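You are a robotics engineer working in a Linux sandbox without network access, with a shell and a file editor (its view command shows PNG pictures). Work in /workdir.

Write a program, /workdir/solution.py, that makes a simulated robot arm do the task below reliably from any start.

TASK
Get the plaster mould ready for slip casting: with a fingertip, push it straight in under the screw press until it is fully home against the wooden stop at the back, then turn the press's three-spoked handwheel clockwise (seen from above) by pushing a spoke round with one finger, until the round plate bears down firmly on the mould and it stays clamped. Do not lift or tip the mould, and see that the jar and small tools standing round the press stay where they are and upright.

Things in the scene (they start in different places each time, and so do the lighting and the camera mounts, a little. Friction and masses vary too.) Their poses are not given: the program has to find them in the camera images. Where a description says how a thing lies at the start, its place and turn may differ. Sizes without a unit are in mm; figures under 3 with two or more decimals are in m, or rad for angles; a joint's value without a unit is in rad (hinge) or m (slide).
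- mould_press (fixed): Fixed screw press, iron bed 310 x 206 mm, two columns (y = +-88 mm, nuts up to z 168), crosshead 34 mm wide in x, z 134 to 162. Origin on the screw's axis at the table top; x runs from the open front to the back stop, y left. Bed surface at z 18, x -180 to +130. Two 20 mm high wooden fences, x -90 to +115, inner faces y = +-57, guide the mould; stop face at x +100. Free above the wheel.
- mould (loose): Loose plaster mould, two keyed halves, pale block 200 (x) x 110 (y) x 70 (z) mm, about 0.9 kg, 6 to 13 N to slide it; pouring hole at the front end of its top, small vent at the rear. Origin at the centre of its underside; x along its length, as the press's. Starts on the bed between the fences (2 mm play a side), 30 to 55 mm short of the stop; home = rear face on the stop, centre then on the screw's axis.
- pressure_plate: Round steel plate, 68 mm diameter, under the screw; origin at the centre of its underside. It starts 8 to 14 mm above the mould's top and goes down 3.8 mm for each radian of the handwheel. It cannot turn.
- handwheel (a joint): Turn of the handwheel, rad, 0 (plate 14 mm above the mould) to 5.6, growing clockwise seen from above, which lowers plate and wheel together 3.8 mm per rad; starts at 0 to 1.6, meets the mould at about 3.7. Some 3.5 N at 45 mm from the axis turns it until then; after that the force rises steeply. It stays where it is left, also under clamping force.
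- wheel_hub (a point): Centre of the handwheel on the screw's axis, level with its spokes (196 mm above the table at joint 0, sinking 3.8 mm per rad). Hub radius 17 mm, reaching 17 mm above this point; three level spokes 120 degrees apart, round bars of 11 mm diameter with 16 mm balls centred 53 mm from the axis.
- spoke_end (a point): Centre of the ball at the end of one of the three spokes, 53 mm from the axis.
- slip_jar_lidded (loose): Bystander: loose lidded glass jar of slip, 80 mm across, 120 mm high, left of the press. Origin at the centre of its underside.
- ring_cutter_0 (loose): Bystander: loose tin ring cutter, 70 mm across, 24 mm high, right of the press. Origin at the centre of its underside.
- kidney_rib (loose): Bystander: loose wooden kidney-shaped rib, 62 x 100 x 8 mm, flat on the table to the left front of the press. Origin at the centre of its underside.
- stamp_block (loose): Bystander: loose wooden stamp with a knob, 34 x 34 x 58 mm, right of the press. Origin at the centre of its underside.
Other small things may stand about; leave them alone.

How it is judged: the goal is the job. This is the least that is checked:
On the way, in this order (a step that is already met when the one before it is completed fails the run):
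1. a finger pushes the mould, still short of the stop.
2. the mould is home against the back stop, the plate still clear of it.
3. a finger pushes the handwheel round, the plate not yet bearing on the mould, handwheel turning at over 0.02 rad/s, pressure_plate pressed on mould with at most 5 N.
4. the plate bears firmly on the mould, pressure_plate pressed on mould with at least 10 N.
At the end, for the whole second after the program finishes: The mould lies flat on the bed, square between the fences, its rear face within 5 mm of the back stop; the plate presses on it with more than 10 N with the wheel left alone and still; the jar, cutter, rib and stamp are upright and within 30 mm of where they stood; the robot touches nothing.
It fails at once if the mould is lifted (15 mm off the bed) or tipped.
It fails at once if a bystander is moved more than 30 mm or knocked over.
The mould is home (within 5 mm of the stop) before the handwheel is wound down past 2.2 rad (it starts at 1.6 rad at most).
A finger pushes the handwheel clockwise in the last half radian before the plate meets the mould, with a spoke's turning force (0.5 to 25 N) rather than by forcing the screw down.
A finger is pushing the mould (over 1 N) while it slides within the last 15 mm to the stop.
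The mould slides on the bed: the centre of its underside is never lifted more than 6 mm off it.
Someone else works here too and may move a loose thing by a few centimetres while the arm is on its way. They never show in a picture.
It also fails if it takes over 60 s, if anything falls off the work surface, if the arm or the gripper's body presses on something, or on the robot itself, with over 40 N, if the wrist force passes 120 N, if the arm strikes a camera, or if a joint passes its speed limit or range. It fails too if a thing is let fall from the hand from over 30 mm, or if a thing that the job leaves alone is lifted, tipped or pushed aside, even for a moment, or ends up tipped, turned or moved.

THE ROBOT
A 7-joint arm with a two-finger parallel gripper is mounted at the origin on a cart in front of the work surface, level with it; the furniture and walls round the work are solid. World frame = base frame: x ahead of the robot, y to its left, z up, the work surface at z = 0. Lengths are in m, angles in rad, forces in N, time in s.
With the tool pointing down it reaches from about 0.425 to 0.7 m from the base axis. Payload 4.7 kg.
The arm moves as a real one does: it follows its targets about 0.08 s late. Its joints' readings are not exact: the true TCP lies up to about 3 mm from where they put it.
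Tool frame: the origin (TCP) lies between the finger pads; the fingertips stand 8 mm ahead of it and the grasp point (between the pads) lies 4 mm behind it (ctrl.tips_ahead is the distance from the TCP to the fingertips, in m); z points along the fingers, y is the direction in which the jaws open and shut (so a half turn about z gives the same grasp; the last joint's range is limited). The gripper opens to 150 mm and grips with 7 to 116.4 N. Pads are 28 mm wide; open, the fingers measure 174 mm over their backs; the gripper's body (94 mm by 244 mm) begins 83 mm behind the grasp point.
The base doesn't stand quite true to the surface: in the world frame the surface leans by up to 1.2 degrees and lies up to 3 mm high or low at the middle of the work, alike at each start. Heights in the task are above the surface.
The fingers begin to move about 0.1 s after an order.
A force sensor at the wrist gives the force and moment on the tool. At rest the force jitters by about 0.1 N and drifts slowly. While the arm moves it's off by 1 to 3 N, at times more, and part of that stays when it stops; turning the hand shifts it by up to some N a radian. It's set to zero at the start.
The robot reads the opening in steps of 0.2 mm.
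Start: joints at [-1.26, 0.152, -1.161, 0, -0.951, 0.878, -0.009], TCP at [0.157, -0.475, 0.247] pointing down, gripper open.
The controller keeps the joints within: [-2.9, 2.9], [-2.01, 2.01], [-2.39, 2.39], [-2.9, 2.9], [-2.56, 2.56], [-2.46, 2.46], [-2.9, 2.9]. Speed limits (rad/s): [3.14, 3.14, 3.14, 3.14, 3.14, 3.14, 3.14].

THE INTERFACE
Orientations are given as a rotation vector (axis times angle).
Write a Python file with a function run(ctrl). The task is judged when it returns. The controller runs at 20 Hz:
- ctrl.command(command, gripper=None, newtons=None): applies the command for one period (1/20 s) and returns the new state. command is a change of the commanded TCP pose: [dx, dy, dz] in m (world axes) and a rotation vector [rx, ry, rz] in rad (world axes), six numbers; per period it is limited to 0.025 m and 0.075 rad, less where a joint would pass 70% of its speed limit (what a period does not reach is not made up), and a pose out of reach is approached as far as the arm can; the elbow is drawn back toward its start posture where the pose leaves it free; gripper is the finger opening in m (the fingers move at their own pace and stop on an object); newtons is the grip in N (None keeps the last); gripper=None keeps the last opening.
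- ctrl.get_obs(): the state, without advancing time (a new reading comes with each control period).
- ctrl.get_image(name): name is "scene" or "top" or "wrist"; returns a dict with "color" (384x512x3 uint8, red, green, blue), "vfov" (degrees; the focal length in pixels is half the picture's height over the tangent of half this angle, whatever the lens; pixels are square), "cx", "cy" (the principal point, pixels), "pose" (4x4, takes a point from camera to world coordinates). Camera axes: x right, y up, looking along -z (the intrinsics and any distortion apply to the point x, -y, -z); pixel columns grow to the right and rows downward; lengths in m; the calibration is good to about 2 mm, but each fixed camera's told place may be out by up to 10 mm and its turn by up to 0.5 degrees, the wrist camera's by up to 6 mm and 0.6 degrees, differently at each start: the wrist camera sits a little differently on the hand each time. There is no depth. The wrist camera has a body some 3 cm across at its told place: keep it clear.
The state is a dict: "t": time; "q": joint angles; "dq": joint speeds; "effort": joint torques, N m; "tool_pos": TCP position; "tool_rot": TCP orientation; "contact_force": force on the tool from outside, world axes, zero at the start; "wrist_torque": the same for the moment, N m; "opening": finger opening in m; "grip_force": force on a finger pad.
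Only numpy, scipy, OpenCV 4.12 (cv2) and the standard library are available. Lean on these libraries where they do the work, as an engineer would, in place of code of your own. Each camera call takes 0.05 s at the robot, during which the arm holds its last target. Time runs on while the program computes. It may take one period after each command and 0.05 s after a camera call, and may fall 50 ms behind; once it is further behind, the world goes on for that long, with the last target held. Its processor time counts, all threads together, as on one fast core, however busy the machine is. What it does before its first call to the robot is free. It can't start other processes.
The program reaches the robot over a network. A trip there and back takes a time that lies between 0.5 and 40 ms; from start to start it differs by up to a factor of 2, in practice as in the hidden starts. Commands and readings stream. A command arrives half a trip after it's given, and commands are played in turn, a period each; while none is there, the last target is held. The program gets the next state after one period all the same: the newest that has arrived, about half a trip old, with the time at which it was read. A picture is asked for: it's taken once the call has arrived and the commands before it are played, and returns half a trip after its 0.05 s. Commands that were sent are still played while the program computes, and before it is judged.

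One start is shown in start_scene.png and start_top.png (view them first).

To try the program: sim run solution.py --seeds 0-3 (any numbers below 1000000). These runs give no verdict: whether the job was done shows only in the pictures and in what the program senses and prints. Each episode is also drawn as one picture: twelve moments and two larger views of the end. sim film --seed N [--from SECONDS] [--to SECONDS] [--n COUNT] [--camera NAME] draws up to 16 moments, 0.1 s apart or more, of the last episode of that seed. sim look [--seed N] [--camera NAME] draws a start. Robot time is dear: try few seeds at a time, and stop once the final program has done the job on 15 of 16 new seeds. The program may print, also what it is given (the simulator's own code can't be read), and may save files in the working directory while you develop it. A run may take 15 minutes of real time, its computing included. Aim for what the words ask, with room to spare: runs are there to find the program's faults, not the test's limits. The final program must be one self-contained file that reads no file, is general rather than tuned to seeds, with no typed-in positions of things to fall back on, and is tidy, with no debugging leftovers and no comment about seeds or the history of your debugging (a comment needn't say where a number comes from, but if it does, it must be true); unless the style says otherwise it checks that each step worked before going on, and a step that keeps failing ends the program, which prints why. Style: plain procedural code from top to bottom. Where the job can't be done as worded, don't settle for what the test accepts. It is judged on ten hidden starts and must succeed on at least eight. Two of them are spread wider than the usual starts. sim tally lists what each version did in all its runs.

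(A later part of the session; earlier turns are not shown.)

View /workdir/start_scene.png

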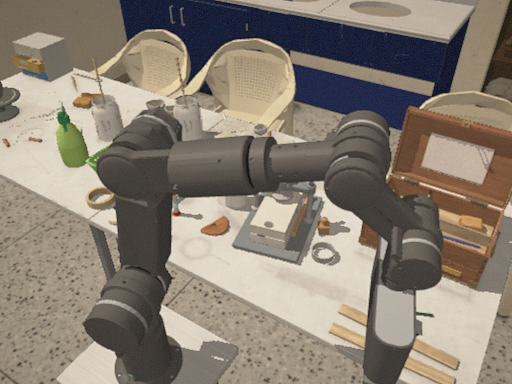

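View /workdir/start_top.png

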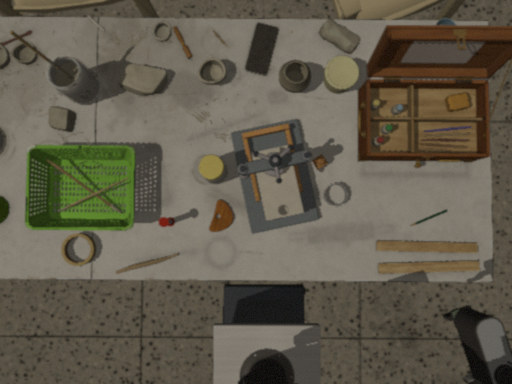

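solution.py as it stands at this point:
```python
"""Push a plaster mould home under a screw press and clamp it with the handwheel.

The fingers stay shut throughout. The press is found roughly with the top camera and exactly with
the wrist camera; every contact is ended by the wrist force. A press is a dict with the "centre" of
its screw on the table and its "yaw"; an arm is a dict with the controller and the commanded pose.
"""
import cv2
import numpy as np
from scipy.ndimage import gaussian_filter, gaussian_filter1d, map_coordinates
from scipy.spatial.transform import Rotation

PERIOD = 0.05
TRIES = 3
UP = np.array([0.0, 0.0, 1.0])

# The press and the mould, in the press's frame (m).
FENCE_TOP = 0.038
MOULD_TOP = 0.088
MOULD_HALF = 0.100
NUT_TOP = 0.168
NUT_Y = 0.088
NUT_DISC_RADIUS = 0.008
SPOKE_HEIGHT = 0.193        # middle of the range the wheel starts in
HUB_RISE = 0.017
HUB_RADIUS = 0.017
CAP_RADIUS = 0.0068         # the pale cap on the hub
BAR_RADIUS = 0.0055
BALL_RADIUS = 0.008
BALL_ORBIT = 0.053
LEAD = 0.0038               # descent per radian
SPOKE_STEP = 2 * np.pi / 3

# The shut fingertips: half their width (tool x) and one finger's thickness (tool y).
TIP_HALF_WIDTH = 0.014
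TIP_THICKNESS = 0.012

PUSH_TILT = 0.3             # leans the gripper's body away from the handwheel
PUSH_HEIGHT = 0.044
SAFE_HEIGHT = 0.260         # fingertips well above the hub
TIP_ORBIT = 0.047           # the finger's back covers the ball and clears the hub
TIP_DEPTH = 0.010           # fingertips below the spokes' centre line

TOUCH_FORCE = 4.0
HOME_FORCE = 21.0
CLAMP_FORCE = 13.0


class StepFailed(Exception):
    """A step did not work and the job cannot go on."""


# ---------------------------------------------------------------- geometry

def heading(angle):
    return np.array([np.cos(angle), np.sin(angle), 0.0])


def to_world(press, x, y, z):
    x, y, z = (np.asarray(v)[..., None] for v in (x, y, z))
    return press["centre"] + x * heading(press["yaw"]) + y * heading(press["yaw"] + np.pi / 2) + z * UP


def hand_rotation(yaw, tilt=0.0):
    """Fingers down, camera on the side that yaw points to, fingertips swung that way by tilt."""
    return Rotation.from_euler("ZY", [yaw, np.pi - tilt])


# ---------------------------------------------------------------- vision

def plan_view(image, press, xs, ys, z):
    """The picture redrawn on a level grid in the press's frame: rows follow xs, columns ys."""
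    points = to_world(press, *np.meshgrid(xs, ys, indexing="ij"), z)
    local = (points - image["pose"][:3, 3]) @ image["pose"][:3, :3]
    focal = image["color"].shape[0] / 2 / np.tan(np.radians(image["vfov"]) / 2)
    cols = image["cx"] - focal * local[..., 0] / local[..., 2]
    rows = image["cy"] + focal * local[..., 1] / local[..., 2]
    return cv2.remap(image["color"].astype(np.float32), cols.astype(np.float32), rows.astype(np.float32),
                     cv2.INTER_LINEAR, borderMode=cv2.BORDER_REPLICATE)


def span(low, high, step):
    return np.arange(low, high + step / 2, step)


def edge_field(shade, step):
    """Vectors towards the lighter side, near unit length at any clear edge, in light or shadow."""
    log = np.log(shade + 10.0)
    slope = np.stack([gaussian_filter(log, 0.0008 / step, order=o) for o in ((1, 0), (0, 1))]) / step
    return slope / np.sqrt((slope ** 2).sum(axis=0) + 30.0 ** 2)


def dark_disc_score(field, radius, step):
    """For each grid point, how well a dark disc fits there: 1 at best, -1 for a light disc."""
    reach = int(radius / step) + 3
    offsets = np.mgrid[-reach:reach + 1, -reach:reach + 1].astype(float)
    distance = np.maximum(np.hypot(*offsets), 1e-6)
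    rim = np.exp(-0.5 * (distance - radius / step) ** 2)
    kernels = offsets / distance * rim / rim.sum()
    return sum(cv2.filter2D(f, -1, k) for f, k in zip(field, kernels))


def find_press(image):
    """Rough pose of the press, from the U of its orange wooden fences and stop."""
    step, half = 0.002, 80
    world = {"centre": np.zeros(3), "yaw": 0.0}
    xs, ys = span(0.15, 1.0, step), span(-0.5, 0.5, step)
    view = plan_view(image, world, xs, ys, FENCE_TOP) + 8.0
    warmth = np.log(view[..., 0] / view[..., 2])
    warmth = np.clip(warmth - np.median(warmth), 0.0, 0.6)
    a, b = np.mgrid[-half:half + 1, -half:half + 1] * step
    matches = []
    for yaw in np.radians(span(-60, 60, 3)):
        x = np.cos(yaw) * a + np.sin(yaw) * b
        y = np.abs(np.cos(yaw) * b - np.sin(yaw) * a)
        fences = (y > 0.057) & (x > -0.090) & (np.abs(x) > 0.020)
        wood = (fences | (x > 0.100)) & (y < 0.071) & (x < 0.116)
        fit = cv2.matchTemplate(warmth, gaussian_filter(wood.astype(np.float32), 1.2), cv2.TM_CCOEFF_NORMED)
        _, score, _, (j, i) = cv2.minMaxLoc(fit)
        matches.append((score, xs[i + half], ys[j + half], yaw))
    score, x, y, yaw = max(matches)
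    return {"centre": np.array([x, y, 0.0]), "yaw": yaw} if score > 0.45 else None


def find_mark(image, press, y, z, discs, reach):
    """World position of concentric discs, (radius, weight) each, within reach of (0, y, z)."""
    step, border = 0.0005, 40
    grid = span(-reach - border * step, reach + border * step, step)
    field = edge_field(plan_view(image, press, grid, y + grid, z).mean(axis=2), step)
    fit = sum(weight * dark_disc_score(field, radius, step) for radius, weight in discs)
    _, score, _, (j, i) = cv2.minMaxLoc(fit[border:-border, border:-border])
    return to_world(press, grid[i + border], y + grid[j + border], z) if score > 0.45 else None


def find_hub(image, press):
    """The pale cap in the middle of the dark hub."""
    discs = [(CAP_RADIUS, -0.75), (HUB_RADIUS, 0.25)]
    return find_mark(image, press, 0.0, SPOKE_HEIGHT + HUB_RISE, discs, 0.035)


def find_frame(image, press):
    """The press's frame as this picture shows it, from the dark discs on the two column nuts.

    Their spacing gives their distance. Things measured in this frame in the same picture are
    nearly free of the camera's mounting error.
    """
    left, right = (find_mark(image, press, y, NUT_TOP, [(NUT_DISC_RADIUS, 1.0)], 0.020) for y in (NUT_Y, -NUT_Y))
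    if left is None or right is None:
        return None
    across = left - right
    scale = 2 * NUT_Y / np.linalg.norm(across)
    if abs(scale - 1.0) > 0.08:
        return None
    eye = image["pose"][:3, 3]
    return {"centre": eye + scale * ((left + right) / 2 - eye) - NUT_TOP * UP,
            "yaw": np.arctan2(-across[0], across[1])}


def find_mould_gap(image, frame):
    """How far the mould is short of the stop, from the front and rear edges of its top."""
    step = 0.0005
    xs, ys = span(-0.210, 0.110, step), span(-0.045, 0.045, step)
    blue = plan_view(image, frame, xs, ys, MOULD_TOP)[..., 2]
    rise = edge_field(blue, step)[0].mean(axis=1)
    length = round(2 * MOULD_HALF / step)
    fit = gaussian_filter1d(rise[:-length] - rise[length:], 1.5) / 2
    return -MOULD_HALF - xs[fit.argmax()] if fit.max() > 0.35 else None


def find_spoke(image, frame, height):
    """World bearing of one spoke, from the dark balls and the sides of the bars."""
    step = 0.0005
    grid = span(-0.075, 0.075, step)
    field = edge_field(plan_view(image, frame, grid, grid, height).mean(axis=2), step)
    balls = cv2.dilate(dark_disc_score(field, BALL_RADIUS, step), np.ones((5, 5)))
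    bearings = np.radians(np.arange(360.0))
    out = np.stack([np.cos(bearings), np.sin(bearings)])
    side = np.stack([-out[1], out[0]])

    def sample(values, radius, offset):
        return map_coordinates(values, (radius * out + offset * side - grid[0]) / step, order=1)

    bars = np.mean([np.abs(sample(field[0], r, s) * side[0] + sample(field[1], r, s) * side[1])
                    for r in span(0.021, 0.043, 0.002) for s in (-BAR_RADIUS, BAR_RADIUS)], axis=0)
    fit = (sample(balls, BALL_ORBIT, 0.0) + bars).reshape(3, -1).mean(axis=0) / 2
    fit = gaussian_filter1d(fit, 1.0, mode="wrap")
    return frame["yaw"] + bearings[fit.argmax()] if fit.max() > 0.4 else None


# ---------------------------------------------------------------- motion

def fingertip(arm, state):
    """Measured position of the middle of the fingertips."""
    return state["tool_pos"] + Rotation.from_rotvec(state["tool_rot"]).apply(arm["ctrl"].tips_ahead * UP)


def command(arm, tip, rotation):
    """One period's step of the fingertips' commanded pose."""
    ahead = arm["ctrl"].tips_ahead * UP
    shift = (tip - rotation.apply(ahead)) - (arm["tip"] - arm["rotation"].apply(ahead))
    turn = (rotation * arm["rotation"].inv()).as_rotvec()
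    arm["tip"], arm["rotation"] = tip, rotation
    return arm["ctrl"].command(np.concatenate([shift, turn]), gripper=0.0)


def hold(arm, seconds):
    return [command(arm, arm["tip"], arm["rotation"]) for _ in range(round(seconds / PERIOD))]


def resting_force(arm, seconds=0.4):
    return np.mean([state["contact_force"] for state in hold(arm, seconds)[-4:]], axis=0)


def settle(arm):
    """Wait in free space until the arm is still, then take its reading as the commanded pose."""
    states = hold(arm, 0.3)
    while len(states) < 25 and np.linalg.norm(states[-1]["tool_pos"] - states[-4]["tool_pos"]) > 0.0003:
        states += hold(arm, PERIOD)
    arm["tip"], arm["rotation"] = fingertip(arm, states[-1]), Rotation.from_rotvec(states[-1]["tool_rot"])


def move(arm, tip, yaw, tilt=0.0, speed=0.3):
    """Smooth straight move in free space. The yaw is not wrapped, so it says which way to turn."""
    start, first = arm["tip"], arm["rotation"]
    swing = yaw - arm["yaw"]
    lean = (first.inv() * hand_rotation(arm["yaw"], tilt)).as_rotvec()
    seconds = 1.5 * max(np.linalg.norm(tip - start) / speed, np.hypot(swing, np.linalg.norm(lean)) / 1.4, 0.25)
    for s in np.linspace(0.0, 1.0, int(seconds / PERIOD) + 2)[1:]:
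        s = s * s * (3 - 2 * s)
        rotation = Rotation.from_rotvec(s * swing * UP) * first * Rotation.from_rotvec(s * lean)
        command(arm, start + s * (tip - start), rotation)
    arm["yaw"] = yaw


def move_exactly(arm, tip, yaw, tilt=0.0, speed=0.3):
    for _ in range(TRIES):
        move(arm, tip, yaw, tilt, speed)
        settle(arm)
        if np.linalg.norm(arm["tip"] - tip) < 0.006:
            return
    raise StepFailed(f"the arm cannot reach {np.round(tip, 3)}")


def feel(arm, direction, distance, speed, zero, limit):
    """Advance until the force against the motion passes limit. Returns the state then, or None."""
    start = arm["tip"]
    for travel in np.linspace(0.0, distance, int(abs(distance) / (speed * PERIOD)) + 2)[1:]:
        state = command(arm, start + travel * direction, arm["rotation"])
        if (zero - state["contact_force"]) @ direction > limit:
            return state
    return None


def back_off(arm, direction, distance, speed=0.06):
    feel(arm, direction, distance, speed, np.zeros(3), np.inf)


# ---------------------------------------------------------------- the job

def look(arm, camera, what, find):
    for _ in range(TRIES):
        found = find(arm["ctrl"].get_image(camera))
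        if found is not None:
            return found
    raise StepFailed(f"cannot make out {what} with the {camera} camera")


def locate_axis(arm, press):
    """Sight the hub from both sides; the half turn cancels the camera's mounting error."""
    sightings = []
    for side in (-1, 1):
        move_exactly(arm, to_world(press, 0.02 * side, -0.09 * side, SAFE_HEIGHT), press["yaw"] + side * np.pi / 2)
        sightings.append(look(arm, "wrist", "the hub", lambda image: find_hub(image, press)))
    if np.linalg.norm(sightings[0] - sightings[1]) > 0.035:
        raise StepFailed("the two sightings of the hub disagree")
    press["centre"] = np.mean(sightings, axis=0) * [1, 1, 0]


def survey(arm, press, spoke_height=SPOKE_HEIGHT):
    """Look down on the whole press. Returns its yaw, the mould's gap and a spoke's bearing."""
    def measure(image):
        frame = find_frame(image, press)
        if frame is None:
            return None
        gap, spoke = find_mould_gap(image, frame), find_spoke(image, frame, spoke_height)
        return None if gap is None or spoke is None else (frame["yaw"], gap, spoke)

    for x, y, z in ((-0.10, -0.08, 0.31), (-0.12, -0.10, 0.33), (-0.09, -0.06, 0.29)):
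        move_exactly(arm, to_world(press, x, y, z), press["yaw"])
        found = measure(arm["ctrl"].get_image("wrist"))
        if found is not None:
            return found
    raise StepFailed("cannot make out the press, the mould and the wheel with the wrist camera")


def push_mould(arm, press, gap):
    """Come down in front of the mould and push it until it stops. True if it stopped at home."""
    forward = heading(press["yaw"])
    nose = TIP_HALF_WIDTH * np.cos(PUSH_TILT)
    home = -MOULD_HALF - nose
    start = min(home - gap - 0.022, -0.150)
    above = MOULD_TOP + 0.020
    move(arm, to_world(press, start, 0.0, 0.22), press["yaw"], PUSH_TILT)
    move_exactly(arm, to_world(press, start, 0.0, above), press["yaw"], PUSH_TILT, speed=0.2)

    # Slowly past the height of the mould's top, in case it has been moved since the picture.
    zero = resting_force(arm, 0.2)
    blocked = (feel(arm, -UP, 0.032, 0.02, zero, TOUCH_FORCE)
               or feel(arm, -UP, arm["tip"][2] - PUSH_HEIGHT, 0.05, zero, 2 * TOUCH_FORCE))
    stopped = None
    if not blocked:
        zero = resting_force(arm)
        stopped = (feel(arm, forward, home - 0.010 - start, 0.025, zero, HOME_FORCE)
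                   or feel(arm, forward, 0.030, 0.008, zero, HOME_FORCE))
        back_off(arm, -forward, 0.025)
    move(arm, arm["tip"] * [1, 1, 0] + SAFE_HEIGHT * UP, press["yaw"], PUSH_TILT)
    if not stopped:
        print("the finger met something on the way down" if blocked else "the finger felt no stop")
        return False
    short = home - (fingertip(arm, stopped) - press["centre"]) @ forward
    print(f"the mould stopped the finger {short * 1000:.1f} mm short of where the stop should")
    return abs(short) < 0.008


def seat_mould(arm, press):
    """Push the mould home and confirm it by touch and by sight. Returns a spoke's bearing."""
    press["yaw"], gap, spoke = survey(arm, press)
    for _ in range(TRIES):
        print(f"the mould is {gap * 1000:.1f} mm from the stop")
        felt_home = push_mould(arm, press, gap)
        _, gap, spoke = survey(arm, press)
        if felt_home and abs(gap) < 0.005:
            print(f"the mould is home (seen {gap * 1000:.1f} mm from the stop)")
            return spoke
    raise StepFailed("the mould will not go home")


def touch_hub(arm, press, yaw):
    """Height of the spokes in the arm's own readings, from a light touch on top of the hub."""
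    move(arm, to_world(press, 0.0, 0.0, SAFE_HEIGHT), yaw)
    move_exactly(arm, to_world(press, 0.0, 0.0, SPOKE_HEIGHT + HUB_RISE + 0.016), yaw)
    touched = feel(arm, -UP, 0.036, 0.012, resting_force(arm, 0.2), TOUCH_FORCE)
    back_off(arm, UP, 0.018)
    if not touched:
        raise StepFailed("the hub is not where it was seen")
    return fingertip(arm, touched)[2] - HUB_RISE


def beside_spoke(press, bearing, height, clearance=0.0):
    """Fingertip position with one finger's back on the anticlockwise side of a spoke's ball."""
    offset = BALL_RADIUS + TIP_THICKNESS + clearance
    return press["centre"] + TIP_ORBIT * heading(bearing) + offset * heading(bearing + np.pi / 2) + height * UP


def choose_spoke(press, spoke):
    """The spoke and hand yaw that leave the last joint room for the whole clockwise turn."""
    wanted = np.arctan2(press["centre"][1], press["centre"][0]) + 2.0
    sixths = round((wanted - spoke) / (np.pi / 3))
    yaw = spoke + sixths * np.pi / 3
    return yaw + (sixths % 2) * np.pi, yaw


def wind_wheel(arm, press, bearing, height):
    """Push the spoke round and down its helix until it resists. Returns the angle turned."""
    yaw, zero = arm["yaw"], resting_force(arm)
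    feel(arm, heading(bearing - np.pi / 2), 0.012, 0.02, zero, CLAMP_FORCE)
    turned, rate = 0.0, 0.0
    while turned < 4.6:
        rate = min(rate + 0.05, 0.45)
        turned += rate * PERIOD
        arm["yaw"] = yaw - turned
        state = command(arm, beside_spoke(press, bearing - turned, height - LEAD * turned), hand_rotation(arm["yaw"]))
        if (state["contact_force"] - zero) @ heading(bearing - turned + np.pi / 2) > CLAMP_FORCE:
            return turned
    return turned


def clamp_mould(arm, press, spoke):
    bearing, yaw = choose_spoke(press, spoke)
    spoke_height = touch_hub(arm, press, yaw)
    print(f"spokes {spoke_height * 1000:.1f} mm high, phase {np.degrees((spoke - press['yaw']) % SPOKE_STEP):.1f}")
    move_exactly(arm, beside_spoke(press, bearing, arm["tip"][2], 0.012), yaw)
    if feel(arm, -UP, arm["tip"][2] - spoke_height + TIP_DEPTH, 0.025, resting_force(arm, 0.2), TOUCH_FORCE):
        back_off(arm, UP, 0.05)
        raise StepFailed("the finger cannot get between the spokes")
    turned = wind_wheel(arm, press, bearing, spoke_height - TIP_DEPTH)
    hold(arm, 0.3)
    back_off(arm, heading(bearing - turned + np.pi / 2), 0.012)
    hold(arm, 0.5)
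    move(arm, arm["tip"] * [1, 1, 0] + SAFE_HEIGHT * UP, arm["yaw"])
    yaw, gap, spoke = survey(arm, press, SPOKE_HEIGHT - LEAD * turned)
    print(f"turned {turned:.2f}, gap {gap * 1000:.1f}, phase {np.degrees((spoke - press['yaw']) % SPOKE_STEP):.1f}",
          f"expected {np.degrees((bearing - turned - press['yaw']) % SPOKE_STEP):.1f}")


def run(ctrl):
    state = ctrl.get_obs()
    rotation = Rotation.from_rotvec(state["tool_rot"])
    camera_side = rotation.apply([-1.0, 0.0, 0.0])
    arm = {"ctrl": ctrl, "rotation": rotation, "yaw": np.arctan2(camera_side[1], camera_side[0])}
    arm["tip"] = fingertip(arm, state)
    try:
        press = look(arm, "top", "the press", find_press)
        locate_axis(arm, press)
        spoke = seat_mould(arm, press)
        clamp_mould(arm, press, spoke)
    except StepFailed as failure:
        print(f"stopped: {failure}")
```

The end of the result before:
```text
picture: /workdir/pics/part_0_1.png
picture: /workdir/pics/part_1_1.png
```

```bash
cd /workdir; cat > edit.py <<'E'
s=open('solution.py').read()
s=s.replace('''PUSH_HEIGHT = 0.044
''','''PUSH_SKEW = 0.15            # turns the hand so that only the right-hand fingertip meets the mould
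PUSH_SLOPE = 0.04           # slightly downhill, so that friction at the finger never lifts the mould
PUSH_HEIGHT = 0.041
''').replace("TIP_DEPTH = 0.010 ","TIP_DEPTH = 0.011 ").replace('''HOME_FORCE = 21.0
CLAMP_FORCE = 13.0
''','''HOME_FORCE = 20.0
CLAMP_FORCE = 11.0          # on the ball; about 3 N turns the free wheel
FIRM_FORCE = 8.0
''').replace('''SPOKE_STEP = 2 * np.pi / 3
''','''SPOKE_STEP = 2 * np.pi / 3
LEAST_TURN = 1.8            # bounds on the turn that brings the plate down on the mould
MOST_TURN = 4.4
''').replace('''def to_world(''','''def bearing_of(vector):
    return np.arctan2(vector[1], vector[0])


def wrap(angle, period=2 * np.pi):
    return (angle + period / 2) % period - period / 2


def to_world(''').replace('''"yaw": np.arctan2(-across[0], across[1])}''','''"yaw": bearing_of(across) - np.pi / 2}''').replace('''"yaw": bearing_of(across) - np.pi / 2}''','''"yaw": wrap(bearing_of(across) - np.pi / 2)}''')
s=s[:s.index('def move(arm')]+'''def move(arm, tip, yaw, tilt=0.0, speed=0.3):
    """Smooth straight move in free space. The yaw is not wrapped, so it says which way to turn."""
    start, first = arm["tip"], arm["rotation"]
    swing = yaw - arm["yaw"]
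    lean = (first.inv() * hand_rotation(arm["yaw"], tilt)).as_rotvec()
    seconds = max(np.linalg.norm(tip - start) / speed, np.hypot(swing, np.linalg.norm(lean)) / 1.35, 0.15)
    pace = np.convolve(np.ones(int(seconds / PERIOD) + 1), np.hanning(11)[1:-1])
    for s in np.cumsum(pace) / pace.sum():
        rotation = Rotation.from_rotvec(s * swing * UP) * first * Rotation.from_rotvec(s * lean)
        command(arm, start + s * (tip - start), rotation)
    arm["yaw"] = yaw


def move_exactly(arm, tip, yaw, tilt=0.0, speed=0.3):
    for _ in range(TRIES):
        move(arm, tip, yaw, tilt, speed)
        settle(arm)
        if np.linalg.norm(arm["tip"] - tip) < 0.003:
            return
    raise StepFailed(f"the arm cannot reach {np.round(tip, 3)}")


def rise(arm, tilt=0.0):
    move(arm, arm["tip"] * [1, 1, 0] + SAFE_HEIGHT * UP, arm["yaw"], tilt)


def feel(arm, direction, distance, speed, zero, limit):
    """Advance until the force against the motion passes limit. Returns the state then, or None."""
    start = arm["tip"]
    for travel in np.linspace(0.0, distance, int(abs(distance) / (speed * PERIOD)) + 2)[1:]:
        state = command(arm, start + travel * direction, arm["rotation"])
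        if (zero - state["contact_force"]) @ direction > limit:
            return state
    return None


def back_off(arm, shift):
    """Leave a contact without the delay of a smooth start."""
    start = arm["tip"]
    for s in np.linspace(0.0, 1.0, int(np.linalg.norm(shift) / (0.06 * PERIOD)) + 2)[1:]:
        command(arm, start + s * shift, arm["rotation"])


# ---------------------------------------------------------------- looking

def look(arm, camera, what, find):
    for _ in range(TRIES):
        found = find(arm["ctrl"].get_image(camera))
        if found is not None:
            return found
        hold(arm, 0.2)
    raise StepFailed(f"cannot make out {what} with the {camera} camera")


def locate_axis(arm, press):
    """Sight the hub from both sides; the half turn cancels the camera's mounting error."""
    sightings = []
    for side in (-1, 1):
        yaw = bearing_of(press["centre"]) + side * np.pi / 2
        move(arm, press["centre"] - 0.09 * heading(yaw) - 0.02 * heading(yaw + np.pi / 2) + SAFE_HEIGHT * UP, yaw)
        settle(arm)
        sightings.append(look(arm, "wrist", "the hub", lambda image: find_hub(image, press)))
    if np.linalg.norm(sightings[0] - sightings[1]) > 0.035:
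        raise StepFailed("the two sightings of the hub disagree")
    press["centre"] = np.mean(sightings, axis=0) * [1, 1, 0]


def survey(arm, press, spoke_height=SPOKE_HEIGHT):
    """Look down on the whole press. Returns its yaw, the mould's gap and a spoke's bearing."""
    for viewpoint in ((-0.10, -0.08, 0.31), (-0.12, -0.10, 0.33), (-0.09, -0.06, 0.29)):
        move(arm, to_world(press, *viewpoint), press["yaw"])
        hold(arm, 0.2)
        image = arm["ctrl"].get_image("wrist")
        frame = find_frame(image, press)
        if frame is None:
            continue
        gap, spoke = find_mould_gap(image, frame), find_spoke(image, frame, spoke_height)
        if gap is not None and spoke is not None:
            return frame["yaw"], gap, spoke
    raise StepFailed("cannot make out the press, the mould and the wheel with the wrist camera")


# ---------------------------------------------------------------- pushing the mould home

def push_mould(arm, press, gap):
    """Come down in front of the mould and push it until it stops. True if it stopped at home."""
    forward, yaw = heading(press["yaw"]), press["yaw"] + PUSH_SKEW
    corner = TIP_HALF_WIDTH * np.cos(PUSH_TILT) * heading(PUSH_SKEW) + TIP_THICKNESS * heading(PUSH_SKEW - np.pi / 2)
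    home = -MOULD_HALF - corner[0]
    start = min(home - gap - 0.020, -0.150)
    move(arm, to_world(press, start, -corner[1], 0.22), yaw, PUSH_TILT)
    move_exactly(arm, to_world(press, start, -corner[1], MOULD_TOP + 0.016), yaw, PUSH_TILT, speed=0.2)

    # Slowly past the height of the mould's top, in case it has been moved since the picture.
    zero = resting_force(arm, 0.2)
    if (feel(arm, -UP, 0.030, 0.02, zero, TOUCH_FORCE)
            or feel(arm, -UP, arm["tip"][2] - PUSH_HEIGHT, 0.05, zero, 2 * TOUCH_FORCE)):
        back_off(arm, 0.015 * UP)
        rise(arm, PUSH_TILT)
        print("the finger met something on the way down")
        return False

    zero, downhill = resting_force(arm), forward - PUSH_SLOPE * UP
    stopped = (feel(arm, downhill, home - 0.008 - start, 0.025, zero, HOME_FORCE)
               or feel(arm, downhill, 0.035, 0.010, zero, HOME_FORCE))
    back_off(arm, -0.028 * forward)
    rise(arm, PUSH_TILT)
    if not stopped:
        print("the finger felt no stop")
        return False
    short = home - (fingertip(arm, stopped) - press["centre"]) @ forward
    print(f"the mould stopped the finger {short * 1000:.1f} mm before the expected place")
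    return abs(short) < 0.008


def seat_mould(arm, press):
    """Push the mould home and confirm it by touch and by sight. Returns a spoke's bearing."""
    press["yaw"], gap, _ = survey(arm, press)
    for attempt in range(TRIES):
        print(f"the mould is {gap * 1000:.1f} mm from the stop")
        felt_home = push_mould(arm, press, gap + 0.010 * attempt)
        _, gap, spoke = survey(arm, press)
        if felt_home and abs(gap) < 0.005:
            print(f"the mould is home (seen {gap * 1000:.1f} mm from the stop)")
            return spoke
    raise StepFailed("the mould will not go home")


# ---------------------------------------------------------------- winding the press down

def choose_spoke(press, spoke):
    """The spoke and hand yaw that leave the last joint room for the whole clockwise turn."""
    sixths = round((bearing_of(press["centre"]) + 2.0 - spoke) / (np.pi / 3))
    yaw = spoke + sixths * np.pi / 3
    return yaw + (sixths % 2) * np.pi, yaw


def touch_hub(arm, press, yaw):
    """Height of the spokes in the arm's own readings, from a light touch on top of the hub."""
    move(arm, to_world(press, 0.0, 0.0, SAFE_HEIGHT), yaw)
    move_exactly(arm, to_world(press, 0.0, 0.0, SPOKE_HEIGHT + HUB_RISE + 0.014), yaw)
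    touched = feel(arm, -UP, 0.040, 0.012, resting_force(arm, 0.2), TOUCH_FORCE)
    back_off(arm, 0.015 * UP)
    if not touched:
        rise(arm)
        raise StepFailed("the hub is not where it was seen")
    return fingertip(arm, touched)[2] - HUB_RISE


def beside_spoke(press, bearing, height, clearance=0.0):
    """Fingertip position with one finger's back on the anticlockwise side of a spoke's ball."""
    offset = BALL_RADIUS + TIP_THICKNESS + clearance
    return press["centre"] + TIP_ORBIT * heading(bearing) + offset * heading(bearing + np.pi / 2) + height * UP


def wind_wheel(arm, press, bearing, height):
    """Push a spoke clockwise until it resists, then let go. Returns the turn and the last force.

    The arm yields under load, so the commanded position runs ahead of the wheel, while the hand's
    yaw and height follow the measured turn.
    """
    yaw, zero = arm["yaw"], resting_force(arm, 0.3)
    first = bearing_of(beside_spoke(press, bearing, height) - press["centre"])
    back_off(arm, beside_spoke(press, bearing, height, 0.005) - arm["tip"])
    ordered, turned, resistance = -0.1, 0.0, 0.0
    while resistance < CLAMP_FORCE and ordered < MOST_TURN:
        ordered += 0.45 * PERIOD
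        arm["yaw"] = yaw - turned
        state = command(arm, beside_spoke(press, bearing - ordered, height - LEAD * turned), hand_rotation(arm["yaw"]))
        step = wrap(first - turned - bearing_of(fingertip(arm, state) - press["centre"]))
        turned += np.clip(step, 0.0, 0.05)
        resistance = (state["contact_force"] - zero) @ heading(bearing - turned + np.pi / 2)
    loaded = resting_force(arm)
    back_off(arm, beside_spoke(press, bearing - turned, arm["tip"][2], 0.014) - arm["tip"])
    return turned, (loaded - resting_force(arm)) @ heading(bearing - turned + np.pi / 2)


def clamp_mould(arm, press, spoke):
    """Wind the plate down on the mould and confirm it by the force and by sight."""
    total = 0.0
    for _ in range(TRIES):
        bearing, yaw = choose_spoke(press, spoke)
        spoke_height = touch_hub(arm, press, yaw)
        move_exactly(arm, beside_spoke(press, bearing, spoke_height + HUB_RISE + 0.008, 0.014), yaw)
        turned = force = 0.0
        if feel(arm, -UP, arm["tip"][2] - spoke_height + TIP_DEPTH, 0.025, resting_force(arm, 0.2), TOUCH_FORCE):
            print("the finger met something between the spokes")
        else:
            turned, force = wind_wheel(arm, press, bearing, spoke_height - TIP_DEPTH)
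        rise(arm)
        total += turned
        _, gap, spoke = survey(arm, press, SPOKE_HEIGHT - LEAD * total)
        slip = wrap(spoke - bearing + turned, SPOKE_STEP)
        print(f"wheel turned {total:.2f} rad and resisted with {force:.1f} N; it stands {slip:+.2f} rad from "
              f"where the finger left it; the mould is {gap * 1000:.1f} mm from the stop")
        if abs(gap) >= 0.005:
            raise StepFailed("the mould is no longer home")
        if force > FIRM_FORCE and total > LEAST_TURN and abs(slip) < 0.25:
            return
    raise StepFailed("the plate will not bear firmly on the mould")


def run(ctrl):
    state = ctrl.get_obs()
    rotation = Rotation.from_rotvec(state["tool_rot"])
    arm = {"ctrl": ctrl, "rotation": rotation, "yaw": bearing_of(rotation.apply([-1.0, 0.0, 0.0]))}
    arm["tip"] = fingertip(arm, state)
    try:
        press = look(arm, "top", "the press", find_press)
        locate_axis(arm, press)
        spoke = seat_mould(arm, press)
        clamp_mould(arm, press, spoke)
        print("done: the mould is home and clamped")
    except StepFailed as failure:
        print(f"stopped: {failure}")
'''
open('solution.py','w').write(s)
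E
python3 edit.py; cat solution.py wrap.txt > dev.py; for s in 23 20 32; do sim run dev.py --seeds $s; done
```

```text
seed 23: ran (44.7 s, 0.45 s of it while the program computed)
  peaks (forces smoothed over 0.04 s; joint_speed as a share of its limit): {'wrist_N': 28.95, 'joint_speed': 0.47}
  printed:
    the mould is 40.5 mm from the stop
    the mould stopped the finger 0.2 mm before the expected place
    the mould is home (seen 2.0 mm from the stop)
    wheel turned 2.57 rad and resisted with 17.1 N; it stands +0.02 rad from where the finger left it; the mould is 2.5 mm from the stop
    done: the mould is home and clamped
    d/run_7c44e.pk
seed 23 drawn, picture: /workdir/pics/film_5_23.png
1 run
seed 20: ran (40.88 s, 0.37 s of it while the program computed)
  peaks (forces smoothed over 0.04 s; joint_speed as a share of its limit): {'wrist_N': 29.61, 'joint_speed': 0.5}
  printed:
    the mould is 46.5 mm from the stop
    the mould stopped the finger -0.3 mm before the expected place
    the mould is home (seen 2.0 mm from the stop)
    wheel turned 2.65 rad and resisted with 15.2 N; it stands +0.08 rad from where the finger left it; the mould is 2.0 mm from the stop
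    done: the mould is home and clamped
    d/run_a14d2.pk
seed 20 drawn, picture: /workdir/pics/film_6_20.png
1 run
seed 32: ran (39.77 s, 0.42 s of it while the program computed)
  peaks (forces smoothed over 0.04 s; joint_speed as a share of its limit): {'wrist_N': 26.87, 'joint_speed': 0.53}
  printed:
    the mould is 39.5 mm from the stop
    the mould stopped the finger 0.3 mm before the expected place
    the mould is home (seen 1.0 mm from the stop)
    wheel turned 2.37 rad and resisted with 14.0 N; it stands +0.02 rad from where the finger left it; the mould is 1.0 mm from the stop
    done: the mould is home and clamped
    d/run_3015c.pk
seed 32 drawn, picture: /workdir/pics/film_7_32.png
1 run
```

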